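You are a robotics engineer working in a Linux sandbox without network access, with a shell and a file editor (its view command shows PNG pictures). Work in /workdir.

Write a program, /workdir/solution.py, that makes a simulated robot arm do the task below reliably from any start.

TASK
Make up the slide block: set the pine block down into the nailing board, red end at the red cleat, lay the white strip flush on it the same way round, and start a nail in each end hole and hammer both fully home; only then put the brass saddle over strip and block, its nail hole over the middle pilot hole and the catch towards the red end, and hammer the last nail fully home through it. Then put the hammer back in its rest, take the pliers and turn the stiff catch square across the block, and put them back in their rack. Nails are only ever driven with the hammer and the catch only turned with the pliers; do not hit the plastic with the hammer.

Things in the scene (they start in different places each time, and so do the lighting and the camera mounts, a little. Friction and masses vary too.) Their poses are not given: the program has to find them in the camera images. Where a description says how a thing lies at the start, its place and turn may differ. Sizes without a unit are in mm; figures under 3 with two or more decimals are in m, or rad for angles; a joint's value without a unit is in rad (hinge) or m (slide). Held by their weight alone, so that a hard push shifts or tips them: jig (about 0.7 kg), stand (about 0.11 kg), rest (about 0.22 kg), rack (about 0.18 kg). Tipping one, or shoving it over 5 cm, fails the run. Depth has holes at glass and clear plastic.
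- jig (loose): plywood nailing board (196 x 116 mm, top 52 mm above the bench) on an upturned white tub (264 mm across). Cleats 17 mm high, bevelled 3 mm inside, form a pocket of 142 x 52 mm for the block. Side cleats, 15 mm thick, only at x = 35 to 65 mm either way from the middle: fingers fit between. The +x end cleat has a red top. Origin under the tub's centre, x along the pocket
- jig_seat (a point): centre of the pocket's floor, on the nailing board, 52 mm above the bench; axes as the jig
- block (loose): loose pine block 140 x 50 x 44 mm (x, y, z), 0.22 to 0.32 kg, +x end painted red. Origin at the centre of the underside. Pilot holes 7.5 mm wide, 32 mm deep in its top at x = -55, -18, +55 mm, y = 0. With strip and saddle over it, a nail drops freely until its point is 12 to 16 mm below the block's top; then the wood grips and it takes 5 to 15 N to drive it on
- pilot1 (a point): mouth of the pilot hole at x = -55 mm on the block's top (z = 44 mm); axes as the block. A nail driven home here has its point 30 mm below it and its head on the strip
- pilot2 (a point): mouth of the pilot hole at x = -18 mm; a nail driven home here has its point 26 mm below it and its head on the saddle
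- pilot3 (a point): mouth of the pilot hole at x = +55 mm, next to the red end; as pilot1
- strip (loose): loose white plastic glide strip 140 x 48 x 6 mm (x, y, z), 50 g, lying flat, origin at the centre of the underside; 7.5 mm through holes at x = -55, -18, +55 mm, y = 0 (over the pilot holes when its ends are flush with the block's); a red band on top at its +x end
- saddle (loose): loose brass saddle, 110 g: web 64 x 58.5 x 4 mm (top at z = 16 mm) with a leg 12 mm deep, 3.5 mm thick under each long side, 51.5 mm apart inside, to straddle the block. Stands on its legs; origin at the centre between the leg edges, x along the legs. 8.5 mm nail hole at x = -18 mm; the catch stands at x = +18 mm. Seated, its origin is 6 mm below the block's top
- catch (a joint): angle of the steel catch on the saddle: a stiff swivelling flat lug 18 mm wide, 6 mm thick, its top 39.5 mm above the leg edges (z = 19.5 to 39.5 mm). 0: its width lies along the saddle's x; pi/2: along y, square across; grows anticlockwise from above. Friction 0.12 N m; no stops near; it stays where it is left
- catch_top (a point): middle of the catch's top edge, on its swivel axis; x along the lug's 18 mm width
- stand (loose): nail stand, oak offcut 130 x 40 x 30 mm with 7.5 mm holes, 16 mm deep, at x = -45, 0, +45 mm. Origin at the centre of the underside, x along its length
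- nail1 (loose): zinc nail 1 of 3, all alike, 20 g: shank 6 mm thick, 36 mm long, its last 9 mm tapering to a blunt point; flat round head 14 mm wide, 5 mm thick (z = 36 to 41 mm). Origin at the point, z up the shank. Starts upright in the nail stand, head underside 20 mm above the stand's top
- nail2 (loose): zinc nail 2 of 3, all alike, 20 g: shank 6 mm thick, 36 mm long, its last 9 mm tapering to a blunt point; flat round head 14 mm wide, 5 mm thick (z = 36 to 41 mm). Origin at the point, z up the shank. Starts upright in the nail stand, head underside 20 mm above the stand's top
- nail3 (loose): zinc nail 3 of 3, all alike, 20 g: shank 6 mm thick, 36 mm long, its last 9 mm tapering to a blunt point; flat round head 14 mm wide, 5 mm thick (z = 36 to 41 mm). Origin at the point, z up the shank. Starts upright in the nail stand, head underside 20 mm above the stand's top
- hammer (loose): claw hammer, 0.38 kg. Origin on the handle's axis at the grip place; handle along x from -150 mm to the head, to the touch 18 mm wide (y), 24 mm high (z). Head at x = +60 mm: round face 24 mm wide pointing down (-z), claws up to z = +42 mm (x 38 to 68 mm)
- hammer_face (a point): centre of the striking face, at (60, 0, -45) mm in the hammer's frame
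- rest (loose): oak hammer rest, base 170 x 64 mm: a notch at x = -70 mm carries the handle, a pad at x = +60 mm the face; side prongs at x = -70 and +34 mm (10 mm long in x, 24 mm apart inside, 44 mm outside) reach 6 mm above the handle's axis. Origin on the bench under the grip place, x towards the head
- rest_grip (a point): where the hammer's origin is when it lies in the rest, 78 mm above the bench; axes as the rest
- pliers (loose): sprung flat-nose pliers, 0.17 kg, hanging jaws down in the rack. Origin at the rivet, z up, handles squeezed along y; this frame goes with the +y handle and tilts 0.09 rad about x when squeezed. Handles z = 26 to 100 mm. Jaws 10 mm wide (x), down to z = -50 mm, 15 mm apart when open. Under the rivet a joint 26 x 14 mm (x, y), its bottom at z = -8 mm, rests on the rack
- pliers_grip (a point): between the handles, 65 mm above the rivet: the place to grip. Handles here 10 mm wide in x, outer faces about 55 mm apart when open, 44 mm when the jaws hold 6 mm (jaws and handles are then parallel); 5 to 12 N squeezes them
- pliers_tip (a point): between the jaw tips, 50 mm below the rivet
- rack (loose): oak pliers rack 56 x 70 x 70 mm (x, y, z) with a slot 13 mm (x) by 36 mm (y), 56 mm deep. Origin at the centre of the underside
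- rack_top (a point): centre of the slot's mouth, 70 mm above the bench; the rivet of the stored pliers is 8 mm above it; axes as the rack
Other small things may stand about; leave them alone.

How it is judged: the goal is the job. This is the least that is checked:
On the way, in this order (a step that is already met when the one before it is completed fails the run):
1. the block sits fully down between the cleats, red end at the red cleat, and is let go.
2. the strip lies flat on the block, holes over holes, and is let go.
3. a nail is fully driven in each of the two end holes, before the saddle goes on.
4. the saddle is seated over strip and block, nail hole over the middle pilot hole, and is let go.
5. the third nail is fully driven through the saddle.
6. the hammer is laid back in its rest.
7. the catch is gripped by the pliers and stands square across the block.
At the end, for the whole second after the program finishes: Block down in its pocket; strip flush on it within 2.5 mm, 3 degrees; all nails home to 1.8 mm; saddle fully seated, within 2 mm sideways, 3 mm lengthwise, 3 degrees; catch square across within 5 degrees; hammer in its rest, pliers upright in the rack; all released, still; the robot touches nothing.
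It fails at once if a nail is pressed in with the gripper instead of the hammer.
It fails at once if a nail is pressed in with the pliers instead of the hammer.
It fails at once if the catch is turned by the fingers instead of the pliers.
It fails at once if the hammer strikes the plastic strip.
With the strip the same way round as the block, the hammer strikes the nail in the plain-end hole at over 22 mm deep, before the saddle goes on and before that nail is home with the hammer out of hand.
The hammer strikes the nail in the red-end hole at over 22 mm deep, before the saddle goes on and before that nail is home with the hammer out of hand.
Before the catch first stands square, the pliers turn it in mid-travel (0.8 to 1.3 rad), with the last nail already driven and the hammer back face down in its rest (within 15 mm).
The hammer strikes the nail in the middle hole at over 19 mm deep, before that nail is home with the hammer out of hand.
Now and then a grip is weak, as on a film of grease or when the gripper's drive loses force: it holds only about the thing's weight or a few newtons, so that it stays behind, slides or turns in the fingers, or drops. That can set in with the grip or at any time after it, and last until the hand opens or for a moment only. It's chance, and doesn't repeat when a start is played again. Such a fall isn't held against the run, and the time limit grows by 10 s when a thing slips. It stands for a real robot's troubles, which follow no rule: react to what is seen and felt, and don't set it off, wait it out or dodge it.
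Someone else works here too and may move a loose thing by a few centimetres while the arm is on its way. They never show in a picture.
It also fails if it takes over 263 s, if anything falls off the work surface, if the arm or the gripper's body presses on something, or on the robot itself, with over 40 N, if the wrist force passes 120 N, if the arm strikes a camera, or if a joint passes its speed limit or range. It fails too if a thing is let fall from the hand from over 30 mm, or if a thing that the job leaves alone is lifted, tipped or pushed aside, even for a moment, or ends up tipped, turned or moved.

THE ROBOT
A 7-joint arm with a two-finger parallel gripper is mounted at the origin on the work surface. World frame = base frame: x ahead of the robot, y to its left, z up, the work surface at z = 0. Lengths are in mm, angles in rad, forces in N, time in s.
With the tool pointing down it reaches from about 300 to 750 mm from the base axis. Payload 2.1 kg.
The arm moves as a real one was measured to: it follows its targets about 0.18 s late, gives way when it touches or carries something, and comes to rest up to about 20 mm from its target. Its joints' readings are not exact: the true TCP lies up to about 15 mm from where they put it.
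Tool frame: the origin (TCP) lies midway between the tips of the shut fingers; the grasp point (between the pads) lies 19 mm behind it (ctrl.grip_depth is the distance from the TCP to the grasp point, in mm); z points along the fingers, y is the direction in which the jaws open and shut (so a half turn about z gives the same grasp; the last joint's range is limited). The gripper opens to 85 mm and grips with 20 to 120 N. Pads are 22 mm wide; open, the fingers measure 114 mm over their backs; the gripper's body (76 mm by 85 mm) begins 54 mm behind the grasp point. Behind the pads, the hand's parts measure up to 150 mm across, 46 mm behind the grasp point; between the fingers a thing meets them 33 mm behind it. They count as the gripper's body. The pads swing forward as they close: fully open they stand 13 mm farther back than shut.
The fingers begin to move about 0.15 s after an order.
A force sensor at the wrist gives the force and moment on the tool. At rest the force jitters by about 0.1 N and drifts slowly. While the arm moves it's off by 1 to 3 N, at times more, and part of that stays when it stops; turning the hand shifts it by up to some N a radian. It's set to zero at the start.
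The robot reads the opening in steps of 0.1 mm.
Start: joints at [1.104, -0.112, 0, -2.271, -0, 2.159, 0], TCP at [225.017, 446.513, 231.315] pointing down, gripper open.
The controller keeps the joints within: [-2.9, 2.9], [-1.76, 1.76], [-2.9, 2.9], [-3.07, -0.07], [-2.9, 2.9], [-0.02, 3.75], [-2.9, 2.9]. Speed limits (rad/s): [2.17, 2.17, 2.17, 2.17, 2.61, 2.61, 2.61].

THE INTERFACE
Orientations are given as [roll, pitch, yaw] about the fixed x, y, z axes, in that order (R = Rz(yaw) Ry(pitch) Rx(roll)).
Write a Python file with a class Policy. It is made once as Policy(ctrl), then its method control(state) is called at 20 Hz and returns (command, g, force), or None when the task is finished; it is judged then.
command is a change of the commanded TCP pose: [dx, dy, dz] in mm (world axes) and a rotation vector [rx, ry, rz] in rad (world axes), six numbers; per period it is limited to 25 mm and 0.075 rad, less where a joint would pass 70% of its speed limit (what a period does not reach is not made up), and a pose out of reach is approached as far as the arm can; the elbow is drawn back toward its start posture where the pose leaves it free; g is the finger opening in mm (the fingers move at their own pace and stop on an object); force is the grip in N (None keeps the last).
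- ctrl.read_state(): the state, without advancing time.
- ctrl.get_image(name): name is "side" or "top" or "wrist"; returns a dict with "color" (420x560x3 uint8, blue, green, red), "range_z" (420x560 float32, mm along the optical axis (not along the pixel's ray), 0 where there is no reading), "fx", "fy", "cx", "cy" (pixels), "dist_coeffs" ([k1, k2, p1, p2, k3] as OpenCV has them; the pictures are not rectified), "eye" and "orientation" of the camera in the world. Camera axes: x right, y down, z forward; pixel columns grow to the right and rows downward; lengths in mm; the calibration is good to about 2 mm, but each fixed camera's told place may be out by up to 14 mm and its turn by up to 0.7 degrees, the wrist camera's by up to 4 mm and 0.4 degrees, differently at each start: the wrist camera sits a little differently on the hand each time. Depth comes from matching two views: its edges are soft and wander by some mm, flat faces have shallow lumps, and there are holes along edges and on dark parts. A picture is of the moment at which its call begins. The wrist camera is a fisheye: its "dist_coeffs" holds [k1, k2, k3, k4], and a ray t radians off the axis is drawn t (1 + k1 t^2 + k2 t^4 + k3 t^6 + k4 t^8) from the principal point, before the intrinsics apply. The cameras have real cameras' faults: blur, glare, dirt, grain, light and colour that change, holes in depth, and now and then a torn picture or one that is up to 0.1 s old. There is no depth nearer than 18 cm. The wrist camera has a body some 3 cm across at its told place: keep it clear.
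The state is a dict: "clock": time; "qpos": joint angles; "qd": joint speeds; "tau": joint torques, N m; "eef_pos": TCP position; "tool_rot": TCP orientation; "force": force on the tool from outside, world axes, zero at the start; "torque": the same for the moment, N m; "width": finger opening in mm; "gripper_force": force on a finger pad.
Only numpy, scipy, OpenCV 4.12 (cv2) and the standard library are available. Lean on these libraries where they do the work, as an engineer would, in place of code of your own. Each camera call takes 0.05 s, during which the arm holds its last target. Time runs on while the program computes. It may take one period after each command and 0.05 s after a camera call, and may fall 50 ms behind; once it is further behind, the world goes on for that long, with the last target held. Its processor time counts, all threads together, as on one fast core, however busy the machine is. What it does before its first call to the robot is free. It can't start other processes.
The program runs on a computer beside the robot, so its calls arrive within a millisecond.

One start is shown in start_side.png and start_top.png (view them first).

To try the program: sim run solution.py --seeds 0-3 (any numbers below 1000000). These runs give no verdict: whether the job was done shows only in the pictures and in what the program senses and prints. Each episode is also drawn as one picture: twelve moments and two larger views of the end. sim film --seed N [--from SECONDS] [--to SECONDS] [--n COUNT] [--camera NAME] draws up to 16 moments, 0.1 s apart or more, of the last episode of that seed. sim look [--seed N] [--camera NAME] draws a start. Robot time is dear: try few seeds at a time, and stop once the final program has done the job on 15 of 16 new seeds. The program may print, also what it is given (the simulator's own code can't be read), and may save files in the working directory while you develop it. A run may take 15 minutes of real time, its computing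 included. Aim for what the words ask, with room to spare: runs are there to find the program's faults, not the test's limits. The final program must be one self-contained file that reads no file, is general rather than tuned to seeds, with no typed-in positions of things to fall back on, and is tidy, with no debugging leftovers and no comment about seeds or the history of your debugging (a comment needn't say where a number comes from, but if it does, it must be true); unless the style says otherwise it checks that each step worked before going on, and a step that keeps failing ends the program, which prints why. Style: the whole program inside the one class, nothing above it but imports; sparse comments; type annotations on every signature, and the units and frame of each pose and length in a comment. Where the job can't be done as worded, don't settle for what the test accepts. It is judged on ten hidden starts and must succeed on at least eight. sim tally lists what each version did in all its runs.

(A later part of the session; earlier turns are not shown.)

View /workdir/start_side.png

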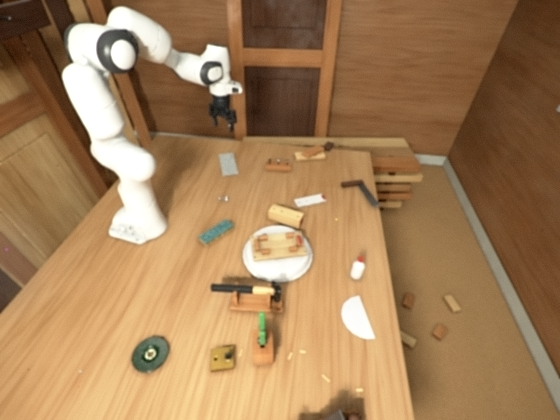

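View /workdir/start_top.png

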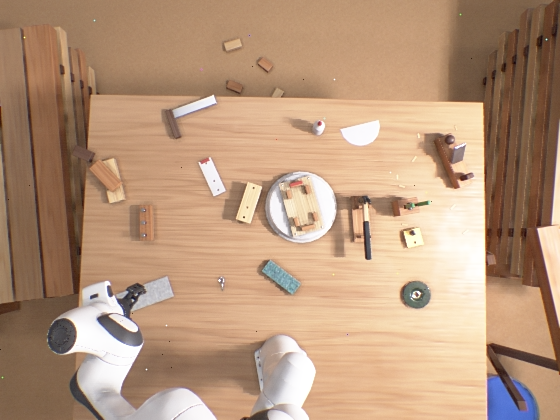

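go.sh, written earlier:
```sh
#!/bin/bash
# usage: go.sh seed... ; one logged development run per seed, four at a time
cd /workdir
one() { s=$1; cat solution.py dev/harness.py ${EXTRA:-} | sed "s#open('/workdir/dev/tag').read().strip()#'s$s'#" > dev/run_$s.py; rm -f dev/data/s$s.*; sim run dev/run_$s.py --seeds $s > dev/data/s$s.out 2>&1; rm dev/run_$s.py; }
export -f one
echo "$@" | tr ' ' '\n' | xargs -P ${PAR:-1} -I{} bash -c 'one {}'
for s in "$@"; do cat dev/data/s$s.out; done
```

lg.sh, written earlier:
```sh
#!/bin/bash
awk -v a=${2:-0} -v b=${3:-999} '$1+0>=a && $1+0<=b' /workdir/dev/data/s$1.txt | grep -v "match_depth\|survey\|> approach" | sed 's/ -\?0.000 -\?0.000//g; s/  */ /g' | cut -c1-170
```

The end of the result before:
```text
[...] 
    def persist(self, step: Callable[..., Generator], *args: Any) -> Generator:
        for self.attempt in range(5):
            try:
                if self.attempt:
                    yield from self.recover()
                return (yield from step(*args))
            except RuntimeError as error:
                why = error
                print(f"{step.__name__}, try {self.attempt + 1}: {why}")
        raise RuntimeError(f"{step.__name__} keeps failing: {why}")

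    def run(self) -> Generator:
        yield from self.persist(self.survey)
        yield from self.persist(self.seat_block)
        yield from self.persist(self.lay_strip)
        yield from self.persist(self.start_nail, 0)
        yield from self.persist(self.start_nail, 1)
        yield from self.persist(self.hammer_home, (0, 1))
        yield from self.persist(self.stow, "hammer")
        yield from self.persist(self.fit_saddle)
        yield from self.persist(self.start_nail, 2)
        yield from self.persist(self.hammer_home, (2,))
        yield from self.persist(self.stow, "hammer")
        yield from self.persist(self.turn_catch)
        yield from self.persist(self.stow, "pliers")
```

```bash
cd /workdir && cat dev/go.sh; cat dev/tr.py; cat dev/lg.sh; ls dev; cat dev/data/s12.txt | head -100
```

```text
#!/bin/bash
# usage: go.sh seed... ; one logged development run per seed, four at a time
cd /workdir
one() { s=$1; cat solution.py dev/harness.py ${EXTRA:-} | sed "s#open('/workdir/dev/tag').read().strip()#'s$s'#" > dev/run_$s.py; rm -f dev/data/s$s.*; sim run dev/run_$s.py --seeds $s > dev/data/s$s.out 2>&1; rm dev/run_$s.py; }
export -f one
echo "$@" | tr ' ' '\n' | xargs -P ${PAR:-1} -I{} bash -c 'one {}'
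for s in "$@"; do cat dev/data/s$s.out; done
from lib import *
log,ims=load(sys.argv[1]); a,b=float(sys.argv[2]),float(sys.argv[3])
I=[i for i,l in enumerate(log) if a<=l[0]['clock']<=b and i>2]; t=[log[i][0]['clock'] for i in I]
E=np.array([Policy.gap(log[i][1],log[i-3][2]) for i in I]); S=lambda k:np.array([log[i][0][k] for i in I])
plot(t,[('err',E[:,:3],(-3,3)),('rot',E[:,3:]*1000,(-10,10)),('z',[(log[i][1][2,3],log[i][2][2,3]) for i in I]),('F',S('force')),('M',S('torque')),('w',np.c_[S('width'),S('gripper_force'),[log[i][3] for i in I]]),('trim',[log[i][4] for i in I]),('qd',S('qd'),(-.06,.06))],h=200)
#!/bin/bash
awk -v a=${2:-0} -v b=${3:-999} '$1+0>=a && $1+0<=b' /workdir/dev/data/s$1.txt | grep -v "match_depth\|contrast\|survey\|> approach" | sed 's/ -\?0.000 -\?0.000//g; s/  */ /g' | cut -c1-170
armsim.py
c1.py
c2.py
c3.py
data
dyn.py
eye.py
g1.py
go.sh
goi.sh
gr.py
harness.py
inj.py
kin.py
lg.sh
lib.py
looks.txt
o1.py
o2.py
o3.py
o4.py
o5.py
pl.py
plot.py
probe1.py
probe2.py
rp.py
servo.py
sh.py
sol_a.py
sol_b.py
t1.py
t2.py
t3.py
tr.py
tune.py
tune2.py
tune3.py
v1.py
v2.py
v3.py
v4.py
v5.py
v6.py
v7.py
v8.py
  0.00 > survey ()
  0.00 #0 look survey/level_look
  2.40   settle () -> None z 228.99 err [-0.16  0.83  0.19] [-0.34 -1.65  0.34] F [-0.75  0.2   0.41] w 85.0 0.0
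  2.40 #1 look survey/level_look
  2.40    find (jig) -> ([519.60 290.86 0.00 | 0.000 0.000 0.000] 0)
  2.40    contrast (block [477.52 224.40 0.00 | 0.000 0.000 -0.178]) -> 0.563
  2.40    find (block) -> ([477.32 223.56 -0.00 | 0.000 -0.000 -0.163] 1)
  2.40    contrast (strip [667.60 206.86 0.00 | 0.000 0.000 0.215]) -> 0.42
  2.40    find (strip) -> ([667.20 206.51 -0.00 | 0.000 0.000 0.205] 0.991)
  2.40    contrast (saddle [307.58 36.86 0.00 | 0.000 0.000 1.000]) -> 0.0349
  2.40    find (saddle) -> ([305.99 36.58 0.00 | -0.000 -0.000 0.988] 0.555)
  2.40    find (stand) -> ([582.19 326.25 0.00 | 0.000 -0.000 0.011] 1)
  2.40    find (rack) -> ([519.60 290.86 0.00 | 0.000 0.000 0.000] 0)
  4.60   settle () -> None z 238.88 err [-0.14  0.04  0.08] [ 1.87  0.09 -1.1 ] F [-0.71  0.4  -0.07] w 85.0 0.0
  4.60 #2 look survey/level_look
  4.60    contrast (jig [679.84 18.39 0.00 | 0.000 0.000 -0.193]) -> 0.25
  4.60    find (jig) -> ([680.07 18.42 -0.00 | -0.000 0.000 -0.196] 0.991)
  4.60    contrast (block [477.84 221.85 0.00 | 0.000 0.000 -0.178]) -> 0.267
  4.60    find (block) -> ([476.96 222.41 0.00 | 0.000 -0.000 -0.162] 1)
  4.60    contrast (strip [667.84 205.85 0.00 | 0.000 0.000 0.213]) -> 0.805
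  4.60    find (strip) -> ([667.32 205.22 -0.00 | 0.000 0.000 0.210] 0.68)
  4.60    contrast (saddle [303.84 37.39 0.00 | 0.000 0.000 0.902]) -> 0.0026
  4.60    find (saddle) -> ([304.42 34.53 0.00 | -0.000 -0.000 0.899] 0.632)
  4.60    find (stand) -> ([569.84 -0.15 0.00 | 0.000 0.000 0.000] 0)
  4.60    find (rack) -> ([639.83 -289.09 -0.00 | 0.000 -0.000 0.139] 1)
  6.91   settle () -> None z 268.62 err [-0.33  0.02 -0.18] [0.79 0.78 3.65] F [-0.22  0.62  0.56] w 85.0 0.0
  6.91 #3 look survey/level_look
  6.91    find (jig) -> ([539.64 -320.32 0.00 | 0.000 0.000 0.000] 0)
  6.91    find (block) -> ([539.64 -320.32 0.00 | 0.000 0.000 0.000] 0)
  6.91    find (strip) -> ([539.64 -320.32 0.00 | 0.000 0.000 0.000] 0)
  6.91    contrast (saddle [519.64 -316.04 0.00 | 0.000 0.000 0.324]) -> 0.538
  6.91    find (saddle) -> ([519.33 -316.05 0.00 | -0.000 0.000 0.286] 1)
  6.91    find (stand) -> ([539.64 -320.32 0.00 | 0.000 0.000 0.000] 0)
  6.91    find (rack) -> ([640.10 -289.04 0.00 | -0.000 0.000 0.107] 0.886)
  9.79   settle () -> None z 138.62 err [ 0.11 -0.28 -0.18] [ 0.02  0.43 -1.35] F [-0.45  0.33  0.12] w 85.0 0.0
  9.79 #4 look survey/level_look
  9.79    find (block) -> ([477.32 223.53 -0.00 | 0.000 -0.000 -0.163] 0.999)
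  9.79    find (strip) -> ([667.20 206.51 -0.00 | 0.000 0.000 0.205] 0.991)
  9.79    find (stand) -> ([582.25 326.25 0.00 | 0.000 -0.000 0.012] 1)
  9.79    find (jig) -> ([680.07 18.42 -0.00 | -0.000 0.000 -0.196] 0.995)
  9.79    find (block) -> ([476.96 222.46 0.00 | 0.000 -0.000 -0.161] 1)
  9.79    find (strip) -> ([667.40 204.77 0.00 | 0.000 0.000 0.199] 0.997)
  9.79    find (saddle) -> ([519.35 -316.16 0.00 | -0.000 0.000 0.282] 1)
  9.79    find (block) -> ([476.70 222.69 -0.00 | 0.000 -0.000 -0.167] 1)
  9.79    find (strip) -> ([666.70 205.59 -0.00 | 0.000 0.000 0.205] 0.992)
  9.79    find (stand) -> ([578.30 324.81 0.00 | 0.000 -0.000 0.007] 1)
 10.05 calib [ -0.01   3.47   1.44 -10.43  10.15 -18.14 -14.83  -0.75   0.26   0.51   0.21   5.04  -0.19   2.44] [-69.65 17.93 141.20 | 2.861 0.001 1.570]
 10.05 > seat_block ()
 10.05 > carry (block 102 0)
 10.05 > fetch (block)
 10.05    choose block ([0.00 0.00 16.00 | 0.000 0.000 0.000] 50) room 32.8
 10.05 > approach (block [12.00 0.00 102.80 | 0.000 0.000 0.000])
 12.15   settle () -> None z 102.62 err [ 0.32 -0.23 -0.18] [-1.25 -0.34  1.72] F [-0.21  0.19  0.28] w 63.0 0.0
 12.15 #5 look seat_block/carry/fetch/approach
 12.15    match_depth (block [477.56 222.33 0.00 | 0.000 0.000 -0.162]) -> ([477.56 222.33 0.00 | 0.000 0.000 -0.175] 1)
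 12.15    match_edges (block [477.56 222.33 0.00 | 0.000 0.000 -0.175]) -> ([477.27 221.73 0.00 | 0.000 0.000 -0.167] 0.875)
 12.15    find (block) -> ([477.27 221.73 0.00 | 0.000 0.000 -0.167] 1)
 12.15    choose block ([0.00 0.00 16.00 | 0.000 0.000 0.000] 50) room 32.8
 12.15 > pick (block [0.00 0.00 16.00 | 0.000 0.000 0.000] 50)
 13.65   lower ([477.27 221.73 12.99 | 0.000 0.000 -0.167] 110 6) -> False z 14.58 err [ 0.55 -0.02  1.59] [ 0.86 -2.42 -1.15] F [-0.49  0.27  0.59] w 63.0 0.0
 13.70   settle (1) -> None z 14.36 err [ 0.44 -0.07  1.37] [ 0.69 -2.05 -1.15] F [-0.66  0.1   0.49] w 63.0 0.0
 14.30   fingers (0) -> None z 13.62 err [0.53 0.11 0.63] [ 0.46 -1.43 -0.9 ] F [-0.98  0.51  1.25] w 48.8 83.0
 14.90 #6 look seat_block/carry/fetch/pick
 14.90    match_edges (block [478.48 222.59 24.38 | 0.001 -0.000 -0.167] [1.2  0.8  0.4  0.   0.01 0.01]) -> ([478.64 222.54 24.66 | 0.001 0.003 -0.162] 0.941)
 14.90    grip block [-0.35 -0.02 -13.34 | 0.000 0.005 0.005] 0.639
 14.90 > approach (jig [0.29 0.02 115.34 | 0.000 -0.005 -0.005])
 17.10   settle () -> None z 114.96 err [-1.57  2.13 -0.38] [-1.21  0.53  2.72] F [-0.54  0.56 -3.07] w 48.8 82.9
 17.10 #7 look seat_block/carry/approach
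 17.10    match_depth (jig [680.85 17.84 0.00 | 0.000 0.000 -0.195]) -> ([680.85 17.84 0.00 | 0.000 0.000 -0.199] 0.995)
 17.10    match_edges (jig [680.85 17.84 0.00 | 0.000 0.000 -0.199]) -> ([681.23 17.31 -0.00 | 0.000 -0.000 -0.202] 1)
 17.10    find (jig) -> ([681.23 17.31 -0.00 | 0.000 -0.000 -0.202] 0.995)
 17.10    match_edges (block [679.28 19.95 101.62 | -0.001 0.000 -0.192] [1.2  0.8  0.4  0.   0.01 0.01]) -> ([679.50 20.05 101.17 | -0.001 -0.001 -0.197] 0.853)
 17.10    grip block [-0.15 0.12 -13.78 | -0.000 0.004 -0.000] 0.776
 17.80   settle (1) -> None z 86.23 err [-0.36  0.76 -1.55] [1.88 2.5  1.7 ] F [-0.96  0.22 -3.3 ] w 48.8 82.9
 18.95   lower ([681.31 17.17 62.78 | 0.000 -0.004 -0.201] 35 6) -> True z 66.05 err [0.15 0.87 0.  ] [ 0.74 -0.49  0.62] F [-0.52  0.58  2.79] w 48.8 83.5
 18.95   feel_in ([681.23 17.31 52.00 | 0.000 -0.000 -0.202] 35 6 (3 3)) -> True z 66.05 err [0.15 0.87 0.  ] [ 0.74 -0.49  0.62] F [-0.52  0.58  2.79] w 48.8 83.5
 19.20   release () -> None z 65.97 err [ 0.06  0.72 -0.09] [ 1.01 -0.23  0.6 ] F [0.13 0.48 0.88] w 59.7 0.0
 19.20 > inspect (block)
 20.60   settle () -> None z 156.75 err [-0.56  0.61 -1.25] [-0.01  0.37  0.69] F [-0.21  0.75 -0.31] w 60.0 0.0
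 20.60 #8 look seat_block/inspect
 20.60    match_depth (block [681.39 18.19 52.00 | 0.000 0.000 -0.201]) -> ([681.54 18.19 52.00 | 0.000 0.000 -0.208] 1)
 20.60    match_edges (block [681.54 18.19 52.00 | 0.000 0.000 -0.208]) -> ([681.16 17.97 52.00 | 0.000 0.000 -0.200] 0.929)
 20.60    find (block) -> ([681.16 17.97 52.00 | 0.000 0.000 -0.200] 1)
 20.60    height_at ([652.70 8.44 96.00 | 0.000 0.000 -0.200]) -> 96.62
 20.60    height_at ([658.66 37.84 96.00 | 0.000 0.000 -0.200]) -> 96.34
 20.60    height_at ([678.19 3.27 96.00 | 0.000 0.000 -0.200]) -> 96.43
 20.60    height_at ([684.14 32.67 96.00 | 0.000 0.000 -0.200]) -> 96.54
 20.60    match_edges (block [681.16 17.97 52.00 | 0.000 0.000 -0.200]) -> ([681.16 17.97 52.00 | 0.000 0.000 -0.200] 0.929)
 20.60 #9 look seat_block/inspect/refine
 20.60    match_edges (block [681.16 17.97 52.00 | 0.000 0.000 -0.200]) -> ([681.19 17.95 52.00 | 0.000 0.000 -0.200] 0.893)
 20.60 #10 look seat_block
 20.60    contrast (block [681.23 17.31 52.00 | 0.000 -0.000 -0.202]) -> 0.917
 20.60 > lay_strip ()
 20.60 > carry (strip 122 65)
 20.60 > fetch (strip)
 20.60    choose strip ([0.00 0.00 1.20 | 0.000 0.000 0.000] 48) room 7.1
 20.60 > approach (strip [12.00 0.00 64.80 | 0.000 0.000 0.000])
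 22.60   settle () -> None z 65.86 err [0.78 0.11 1.06] [ 1.24 -0.5  -1.42] F [-0.07 -0.14  0.27] w 60.0 0.0
 22.60 #11 look lay_strip/carry/fetch/approach
 22.60    match_depth (strip [667.47 205.53 0.00 | 0.000 0.000 0.206]) -> ([669.47 205.53 0.00 | 0.000 0.000 0.214] 1)
```

```bash
cd /workdir && cat dev/harness.py; cat dev/lib.py; cat > dev/t4.py <<'E'
from lib import *
for s in sys.argv[1:]:
    log,ims=load(s)
    print('seed',s)
    for i in range(0,len(log),100):
        l=log[i]
        print(f"{l[0]['clock']:6.1f}",np.round(l[4],2), np.round(l[0]['qpos'],2))
E
python3 dev/t4.py 12 9
```

```text
# Appended to solution.py for development runs: logs calls, states and pictures.
import pickle as _pk, sys as _sys, os as _os, traceback as _tb, inspect as _ins
_Base = Policy
np.set_printoptions(precision=2, suppress=True, linewidth=200)
class _Ctrl:
    def __init__(s, c, owner): s.c, s.o = c, owner; s.grip_depth = c.grip_depth
    def read_state(s): return s.c.read_state()
    def get_image(s, n):
        st = s.c.read_state(); im = s.c.get_image(n); o = s.o
        f = _sys._getframe(); tag = []
        while f is not None:
            if f.f_code.co_name not in ('get_image', 'look', 'control', 'w', 'run', 'persist') and isinstance(f.f_locals.get('self'), _Base): tag.append(f.f_code.co_name)
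            f = f.f_back
        im2 = dict(im); im2['range_z'] = np.round(im['range_z'] * 20).clip(0, 65535).astype('u2')
        o._ims.append(dict(tag='/'.join(tag[::-1]), st=st, im=im2, calib=o.calib.copy(), places={k: v.copy() for k, v in o.places.items()}, held=o.held, grip=o.grip.copy()))
        o._say(f'#{len(o._ims) - 1} look', o._ims[-1]['tag'])
        return im
class Policy(_Base):
    def __init__(self, ctrl):
        self._log, self._ims, self._txt = [], [], []; self._c = ctrl; self._ended = False
        super().__init__(_Ctrl(ctrl, self))
    def _say(self, *a): self._txt.append('%6.2f ' % self.state['clock'] + ' '.join(str(x) for x in a))
    def _p(self, T): 
        r = Rotation.from_matrix(T[:3, :3]).as_euler('xyz'); return '[%.2f %.2f %.2f | %.3f %.3f %.3f]' % (*T[:3, 3], *r)
    def _fmt(self, a):
        if isinstance(a, np.ndarray) and a.shape == (4, 4): return self._p(a)
        if isinstance(a, tuple): return '(' + ' '.join(self._fmt(x) for x in a) + ')'
        if isinstance(a, (float, np.floating)): return '%.3g' % a if abs(a) < 10 else '%.2f' % a
        if isinstance(a, SimpleNamespace) or callable(a) or isinstance(a, list): return '.'
        return str(a)
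    def control(self, state):
        try: r = super().control(state)
        except Exception: self._say(_tb.format_exc()); print(_tb.format_exc()); r = None
        if r is not None:
            self._log.append((self.state, self.hand, self.goal, self.opening, self.trim.copy(), self.command))
            if state['clock'] > 255 and not self._ended: self._dump(); self._ended = True
            elif len(self._log) % 100 == 0: open(self._name() + '.txt', 'w').write('\n'.join(self._txt) + '\n')
        else: self._dump()
        return r
    def _name(self): return '/workdir/dev/data/' + open('/workdir/dev/tag').read().strip()
    def _dump(self):
        open(self._name() + '.txt', 'w').write('\n'.join(self._txt) + '\n')
        _pk.dump(self._log, open(self._name() + '.log.pkl', 'wb'))
        for i in range(0, len(self._ims), 30): _pk.dump(self._ims[i:i + 30], open(self._name() + '.im%02d.pkl' % (i // 30), 'wb'))
def _wrap(n):
    f = getattr(_Base, n)
    if _ins.isgeneratorfunction(f):
        def w(self, *a, **k):
            if n not in _QUIET: self._say('>', n, self._fmt(a))
            try: r = yield from f(self, *a, **k)
            except RuntimeError as e: self._say('!!', n, e); raise
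            if n in _QUIET:
                e = self.gap(self.hand, self.goal)
                self._say(' ', n, self._fmt(a), '->', self._fmt(r), 'z %.2f' % self.hand[2, 3], 'err', e[:3], e[3:] * 1000, 'F', self.forces[-1], 'w %.1f %.1f' % (self.state['width'], self.state['gripper_force']))
            return r
    else:
        def w(self, *a, **k):
            r = f(self, *a, **k)
            if n == 'calibrate': self._say('calib', self.calib * np.repeat([1e3, 1, 1e3], [7, 3, 4]), self._p(self.mount))
            elif n == 'choose_grip': self._say('   choose', a[0], self._fmt(r), 'room %.1f' % self.room(self.places[a[0]] @ r[0] @ self.pose(z=-self.pad_retreat(r[1])), self.opening, a[0], self.HOLDERS.get(a[0], a[0])))
            elif n == 'check_grip': self._say('   grip', self.held, self._p(self.grip), self._fmt(r))
            elif not (n in ('match_depth', 'match_edges') and not self.calib[7:].any()): self._say('  ', n, self._fmt(tuple(x for x in a if isinstance(x, str) or isinstance(x, np.ndarray) and n != 'find')), '->', self._fmt(r))
            return r
    w.__name__ = n; setattr(Policy, n, w)
_QUIET = ('lower', 'settle', 'fingers', 'release', 'blow', 'feel_in')
_SKIP = ('run', 'wait', 'move', 'travel', 'lift', 'persist')
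for _n, _f in vars(_Base).items():
    if _ins.isgeneratorfunction(_f) and _n not in _SKIP or _n in ('calibrate', 'check_grip', 'match_depth', 'match_edges', 'find', 'height_at', 'catch_angle', 'nail_at', 'contrast', 'lying_nail', 'choose_grip', 'pliers_offset'): _wrap(_n)
import sys,pickle,time; sys.path.insert(0,'/workdir'); sys.path.insert(0,'/workdir/dev')
import numpy as np,cv2
from solution import Policy
from scipy.spatial.transform import Rotation as Ro
from plot import plot
np.set_printoptions(precision=2,suppress=True,linewidth=200)
class Fake:
    grip_depth=18.7
    def read_state(s): return s.rec['st']
    def get_image(s,n): im=dict(s.rec['im']); im['range_z']=im['range_z'].astype('f4')/20; return im
def load(seed):
    import glob
    return pickle.load(open(f'/workdir/dev/data/s{seed}.log.pkl','rb')),[r for f in sorted(glob.glob(f'/workdir/dev/data/s{seed}.im*.pkl')) for r in pickle.load(open(f,'rb'))]
def policy(ims):
    c=Fake(); c.rec=ims[0]; p=Policy(c); p.look(); return p
def view(p,rec):
    p.ctrl.rec=rec; p.calib=rec['calib'].copy(); p.places={k:v.copy() for k,v in rec['places'].items()}; p.held=rec['held']; p.grip=rec['grip'].copy(); p.sense(rec['st']); return p.look()
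def tile(L,n,f='/workdir/m.png'):
    L=L+[L[0]*0]*(-len(L)%n); cv2.imwrite(f,np.vstack([np.hstack(L[i:i+n]) for i in range(0,len(L),n)]))
def crop(v,c,r,size=480,pts=(),txt='',img=None):
    s=size/2/r; M=np.array([[s,0,size/2-s*c[0]],[0,s,size/2-s*c[1]]]); im=cv2.warpAffine((v.color if img is None else img).clip(0,255).astype('u1'),M,(size,size),flags=cv2.INTER_CUBIC)
    for P,col in pts:
        for a in np.reshape(P,(-1,2)): cv2.circle(im,tuple((((a-c)*s+size/2)*16).astype(int)),12,col,-1,cv2.LINE_AA,4)
    cv2.putText(im,txt,(4,14),0,.5,(255,255,0),1); return im
def outline(p,v,name,T,inh=False):
    name=name.rstrip('123'); L=p.models[name].lines; s=p.visible(v,name,T,inh); a=p.project(v,p.apply(T,L[:,::2])); return [(a[s],(0,200,0)),(a[~s,1],(0,0,255))]
seed 12
   0.1 [-0.  0. -0.  0.  0.  0.  0.] [ 1.1  -0.11 -0.   -2.27 -0.    2.16 -0.  ]
   5.4 [-0.23  0.29 -0.2   0.33 -0.18 -0.37 -0.2 ] [ 0.07  0.27 -0.16 -1.73  0.03  2.03 -0.53]
  10.8 [-0.22  0.34 -0.19  0.3  -0.14 -0.21  0.05] [ 0.34  0.39  0.07 -1.88 -0.07  2.29 -0.11]
  15.9 [-0.27  0.11 -0.09  0.04  0.39 -0.31 -0.18] [ 0.41  0.19 -0.02 -2.25 -0.    2.47  0.56]
  21.1 [-0.48  0.33 -0.26  0.18  0.11 -0.36 -0.01] [ 0.06  0.56 -0.02 -1.52  0.    2.11  0.22]
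  26.2 [-0.34  0.22 -0.18  0.06  0.06 -0.44 -0.1 ] [ 0.26  0.61 -0.01 -1.54 -0.01  2.18  0.12]
  31.4 [-0.44 -0.02 -0.25  0.16  0.12 -0.34  0.02] [ 0.05  0.55 -0.04 -1.51  0.01  2.1   0.22]
  36.5 [-0.33  0.02 -0.11  0.09  0.24 -0.34 -0.11] [ 0.5   0.44  0.05 -1.9  -0.04  2.38  0.57]
  41.6 [-0.43  0.1  -0.28  0.14  0.13 -0.3  -0.  ] [ 0.1   0.35 -0.06 -1.82  0.01  2.21  0.24]
  46.8 [-0.36  0.17 -0.13  0.15  0.19 -0.32 -0.11] [ 0.47  0.58  0.04 -1.74 -0.04  2.34  0.54]
  51.9 [-0.5   0.06 -0.18  0.29  0.21 -0.32 -0.03] [ 0.05  0.7  -0.05 -1.32  0.03  2.06  0.22]
  57.0 [-0.3   0.19 -0.26  0.4  -0.03 -0.18  0.01] [-0.22  0.13 -0.05 -2.45  0.01  2.62 -0.38]
  62.0 [-0.21  0.39 -0.17  0.33 -0.03 -0.19 -0.11] [-0.25  0.13 -0.02 -2.46 -0.    2.62 -0.37]
  67.2 [-0.16 -0.22 -0.04  0.14  0.29 -0.14 -0.01] [ 0.02  0.23  0.05 -2.03 -0.02  2.28  0.3 ]
  72.2 [-0.21 -0.21 -0.06  0.53  0.2  -0.22 -0.14] [ 0.02  0.54 -0.   -1.56 -0.01  2.11  0.25]
  77.2 [-0.4  -0.28 -0.13  0.52  0.22 -0.31 -0.16] [-0.03  0.61 -0.01 -1.31 -0.    1.95  0.17]
  82.2 [-0.12  0.09 -0.08  0.42  0.13 -0.09  0.09] [-0.25  0.16 -0.03 -2.42 -0.03  2.59 -0.35]
  87.3 [-0.24  0.37 -0.14  0.43  0.09 -0.16 -0.01] [-0.5   0.57 -0.05 -1.98  0.03  2.58 -0.84]
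  92.5 [-0.24  0.16 -0.11  0.31  0.02 -0.24 -0.09] [-0.03  0.7   0.06 -1.37 -0.05  2.11  0.24]
  97.6 [-0.29  0.2  -0.14  0.19  0.1  -0.4  -0.12] [ 0.3   0.57  0.07 -1.5  -0.06  2.1   0.44]
 102.7 [-0.28  0.17 -0.08  0.03  0.2  -0.36 -0.12] [ 0.45  0.55  0.02 -1.48 -0.02  2.05  0.48]
 107.8 [-0.43  0.21 -0.24  0.15  0.14 -0.27 -0.  ] [ 0.07  0.47 -0.04 -1.61  0.01  2.12  0.22]
 113.0 [-0.3   0.13 -0.28  0.18 -0.21 -0.29  0.09] [-0.22  0.05 -0.06 -2.44 -0.    2.52 -0.37]
 118.0 [-0.21  0.08 -0.06  0.23  0.28 -0.23  0.04] [ 0.02  0.34  0.04 -1.89 -0.02  2.25  0.26]
 123.0 [-0.37 -0.18 -0.08  0.39  0.3  -0.24 -0.2 ] [-0.04  0.56 -0.01 -1.33 -0.    1.92  0.14]
 128.1 [-0.11  0.14 -0.08  0.39  0.08 -0.17  0.05] [-0.25  0.15 -0.02 -2.44 -0.01  2.62 -0.36]
 133.2 [-0.41  1.   -0.28  0.91 -0.1  -0.47 -0.19] [-0.39  0.6  -0.04 -1.52  0.01  2.15 -0.56]
 138.2 [-0.5   1.   -0.32  0.91 -0.05 -0.51 -0.06] [-0.01  0.67  0.03 -1.11 -0.03  1.81  0.23]
 143.7 [-0.52  0.96 -0.46  0.91 -0.29 -0.33 -0.21] [-0.03  0.46  0.05 -1.53 -0.    2.08 -0.5 ]
 148.7 [-0.5   0.81 -0.33  0.91 -0.04 -0.14 -0.3 ] [ 0.09  0.57 -0.11 -1.27  0.05  1.94 -0.04]
 154.1 [-0.5   1.   -0.37  0.91 -0.1  -0.51 -0.14] [-0.4   0.5  -0.04 -1.57  0.06  2.16 -0.61]
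 159.2 [-0.5   1.   -0.37  0.91 -0.14 -0.51 -0.14] [-0.43  0.47 -0.   -1.57  0.03  2.13 -0.6 ]
 164.2 [-0.52  1.   -0.27  0.91  0.12 -0.49 -0.3 ] [-0.45  0.54  0.01 -1.62  0.03  2.25 -0.61]
 169.3 [-0.5   1.   -0.39  0.91 -0.14 -0.51 -0.18] [-0.42  0.6  -0.   -1.53 -0.01  2.15 -0.53]
 174.3 [-0.5   1.   -0.31  0.91 -0.02 -0.51 -0.26] [-0.42  0.53 -0.   -1.47 -0.01  2.03 -0.53]
 179.4 [-0.44  1.   -0.44  0.91 -0.41 -0.51 -0.21] [-0.42  0.53 -0.   -1.49 -0.01  2.05 -0.54]
 184.5 [-0.44  1.   -0.27  0.91  0.03 -0.51 -0.19] [-0.44  0.55  0.01 -1.61  0.03  2.25 -0.6 ]
seed 9
   0.1 [ 0.  0.  0.  0. -0.  0. -0.] [ 1.1  -0.11 -0.   -2.27 -0.    2.16  0.  ]
   5.3 [-0.22  0.32 -0.2   0.29 -0.19 -0.39 -0.2 ] [ 0.07  0.27 -0.16 -1.73  0.03  2.03 -0.53]
  10.8 [-0.21  0.48 -0.17  0.23 -0.08 -0.19  0.03] [ 0.28  0.21  0.07 -2.2  -0.04  2.45 -0.11]
  16.0 [-0.2   0.3  -0.15 -0.01  0.03 -0.36 -0.09] [ 0.29  0.13  0.01 -2.34 -0.01  2.5  -0.11]
  21.0 [-0.35  0.55 -0.26 -0.08 -0.04 -0.28  0.03] [ 0.06  0.5  -0.04 -1.65  0.01  2.18 -0.14]
  26.2 [-0.3   0.58  0.01 -0.06  0.35 -0.27 -0.1 ] [ 0.57  0.44  0.05 -2.21 -0.06  2.68  0.77]
  31.4 [-0.31  0.41 -0.21  0.01  0.03 -0.3  -0.03] [ 0.07  0.51 -0.06 -1.76  0.03  2.31 -0.15]
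  36.5 [-0.27  0.28 -0.11 -0.04  0.21 -0.21 -0.02] [ 0.62  0.45  0.1  -1.9  -0.07  2.39  0.67]
  41.7 [-0.31  0.54 -0.24  0.12 -0.03 -0.41 -0.1 ] [ 0.15  0.31 -0.16 -1.93  0.05  2.26 -0.19]
  46.7 [-0.24  0.45 -0.22  0.18 -0.11 -0.32  0.06] [ 0.57  0.53  0.1  -1.64 -0.07  2.2   0.61]
  51.8 [-0.26  0.24 -0.1  -0.14  0.2  -0.34 -0.1 ] [ 0.2   0.54 -0.09 -1.56  0.05  2.13 -0.04]
  57.0 [-0.43  0.17 -0.28 -0.08  0.03 -0.39 -0.02] [-0.13  0.18 -0.1  -2.07  0.01  2.27 -0.35]
  62.1 [-0.25  0.35 -0.17  0.1  -0.4  -0.23  0.17] [-0.54 -0.18 -0.07 -2.41 -0.02  2.26 -0.69]
  67.1 [-0.18 -0.   -0.13  0.12  0.06 -0.27 -0.02] [-0.06  0.16  0.06 -2.11 -0.03  2.27 -0.13]
  72.1 [-0.06 -0.07 -0.1   0.26 -0.15 -0.27  0.09] [ 0.01  0.47  0.02 -1.66 -0.02  2.14 -0.11]
  77.2 [-0.14 -0.02 -0.08  0.2   0.1  -0.22 -0.12] [-0.38 -0.04 -0.21 -2.17 -0.03  2.14 -0.67]
  82.2 [-0.09  0.34 -0.08  0.25 -0.29 -0.2   0.07] [-0.54 -0.06 -0.05 -2.45 -0.02  2.42 -0.68]
  87.4 [-0.07  0.35 -0.21  0.26 -0.19 -0.14  0.03] [-0.78  0.51 -0.04 -2.02  0.02  2.56 -1.13]
  92.5 [-0.14  0.29 -0.13  0.07 -0.08 -0.3  -0.08] [-0.04  0.52  0.07 -1.75 -0.06  2.3  -0.1 ]
  97.6 [-0.14  0.33 -0.05 -0.12  0.11 -0.25  0.05] [ 0.59  0.66  0.06 -1.52 -0.07  2.21  0.59]
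 102.8 [-0.28  0.48 -0.14  0.13  0.1  -0.35 -0.2 ] [ 0.12  0.41 -0.12 -1.76  0.05  2.19 -0.18]
 107.8 [-0.27  0.26 -0.21 -0.02 -0.06 -0.35  0.03] [-0.26 -0.06 -0.22 -2.39 -0.02  2.37 -0.58]
 112.9 [-0.19  0.32 -0.11  0.08 -0.39 -0.28  0.15] [-0.49 -0.14  0.02 -2.29 -0.02  2.19 -0.57]
 118.0 [-0.15  0.15 -0.11  0.16  0.02 -0.34 -0.04] [-0.04  0.29  0.05 -1.98 -0.03  2.29 -0.14]
 123.0 [-0.21  0.18 -0.16  0.09 -0.05 -0.19 -0.11] [-0.4  -0.04 -0.21 -2.19 -0.03  2.17 -0.69]
 128.1 [-0.07  0.48 -0.06  0.2  -0.23 -0.21  0.07] [-0.54 -0.07 -0.05 -2.45 -0.02  2.41 -0.68]
 133.2 [ 0.18  1.    0.02  0.91 -0.25 -0.42 -0.14] [-0.53  0.6   0.01 -1.53 -0.02  2.15 -0.66]
 138.6 [ 0.18  1.   -0.06  0.91 -0.32 -0.51 -0.1 ] [-0.03  0.53  0.09 -1.34 -0.06  1.9  -0.21]
 143.6 [-0.38  1.   -0.44  0.91 -0.58 -0.13 -0.24] [-0.01  0.43  0.05 -1.56 -0.03  2.02 -1.09]
 148.6 [-0.5   1.   -0.4   0.91 -0.11 -0.17 -0.24] [ 0.11  0.51 -0.1  -1.34  0.04  1.88 -0.61]
 154.1 [-0.23  1.   -0.2   0.91 -0.24 -0.45 -0.  ] [-0.47  0.54 -0.08 -1.5   0.05  2.07 -0.72]
```

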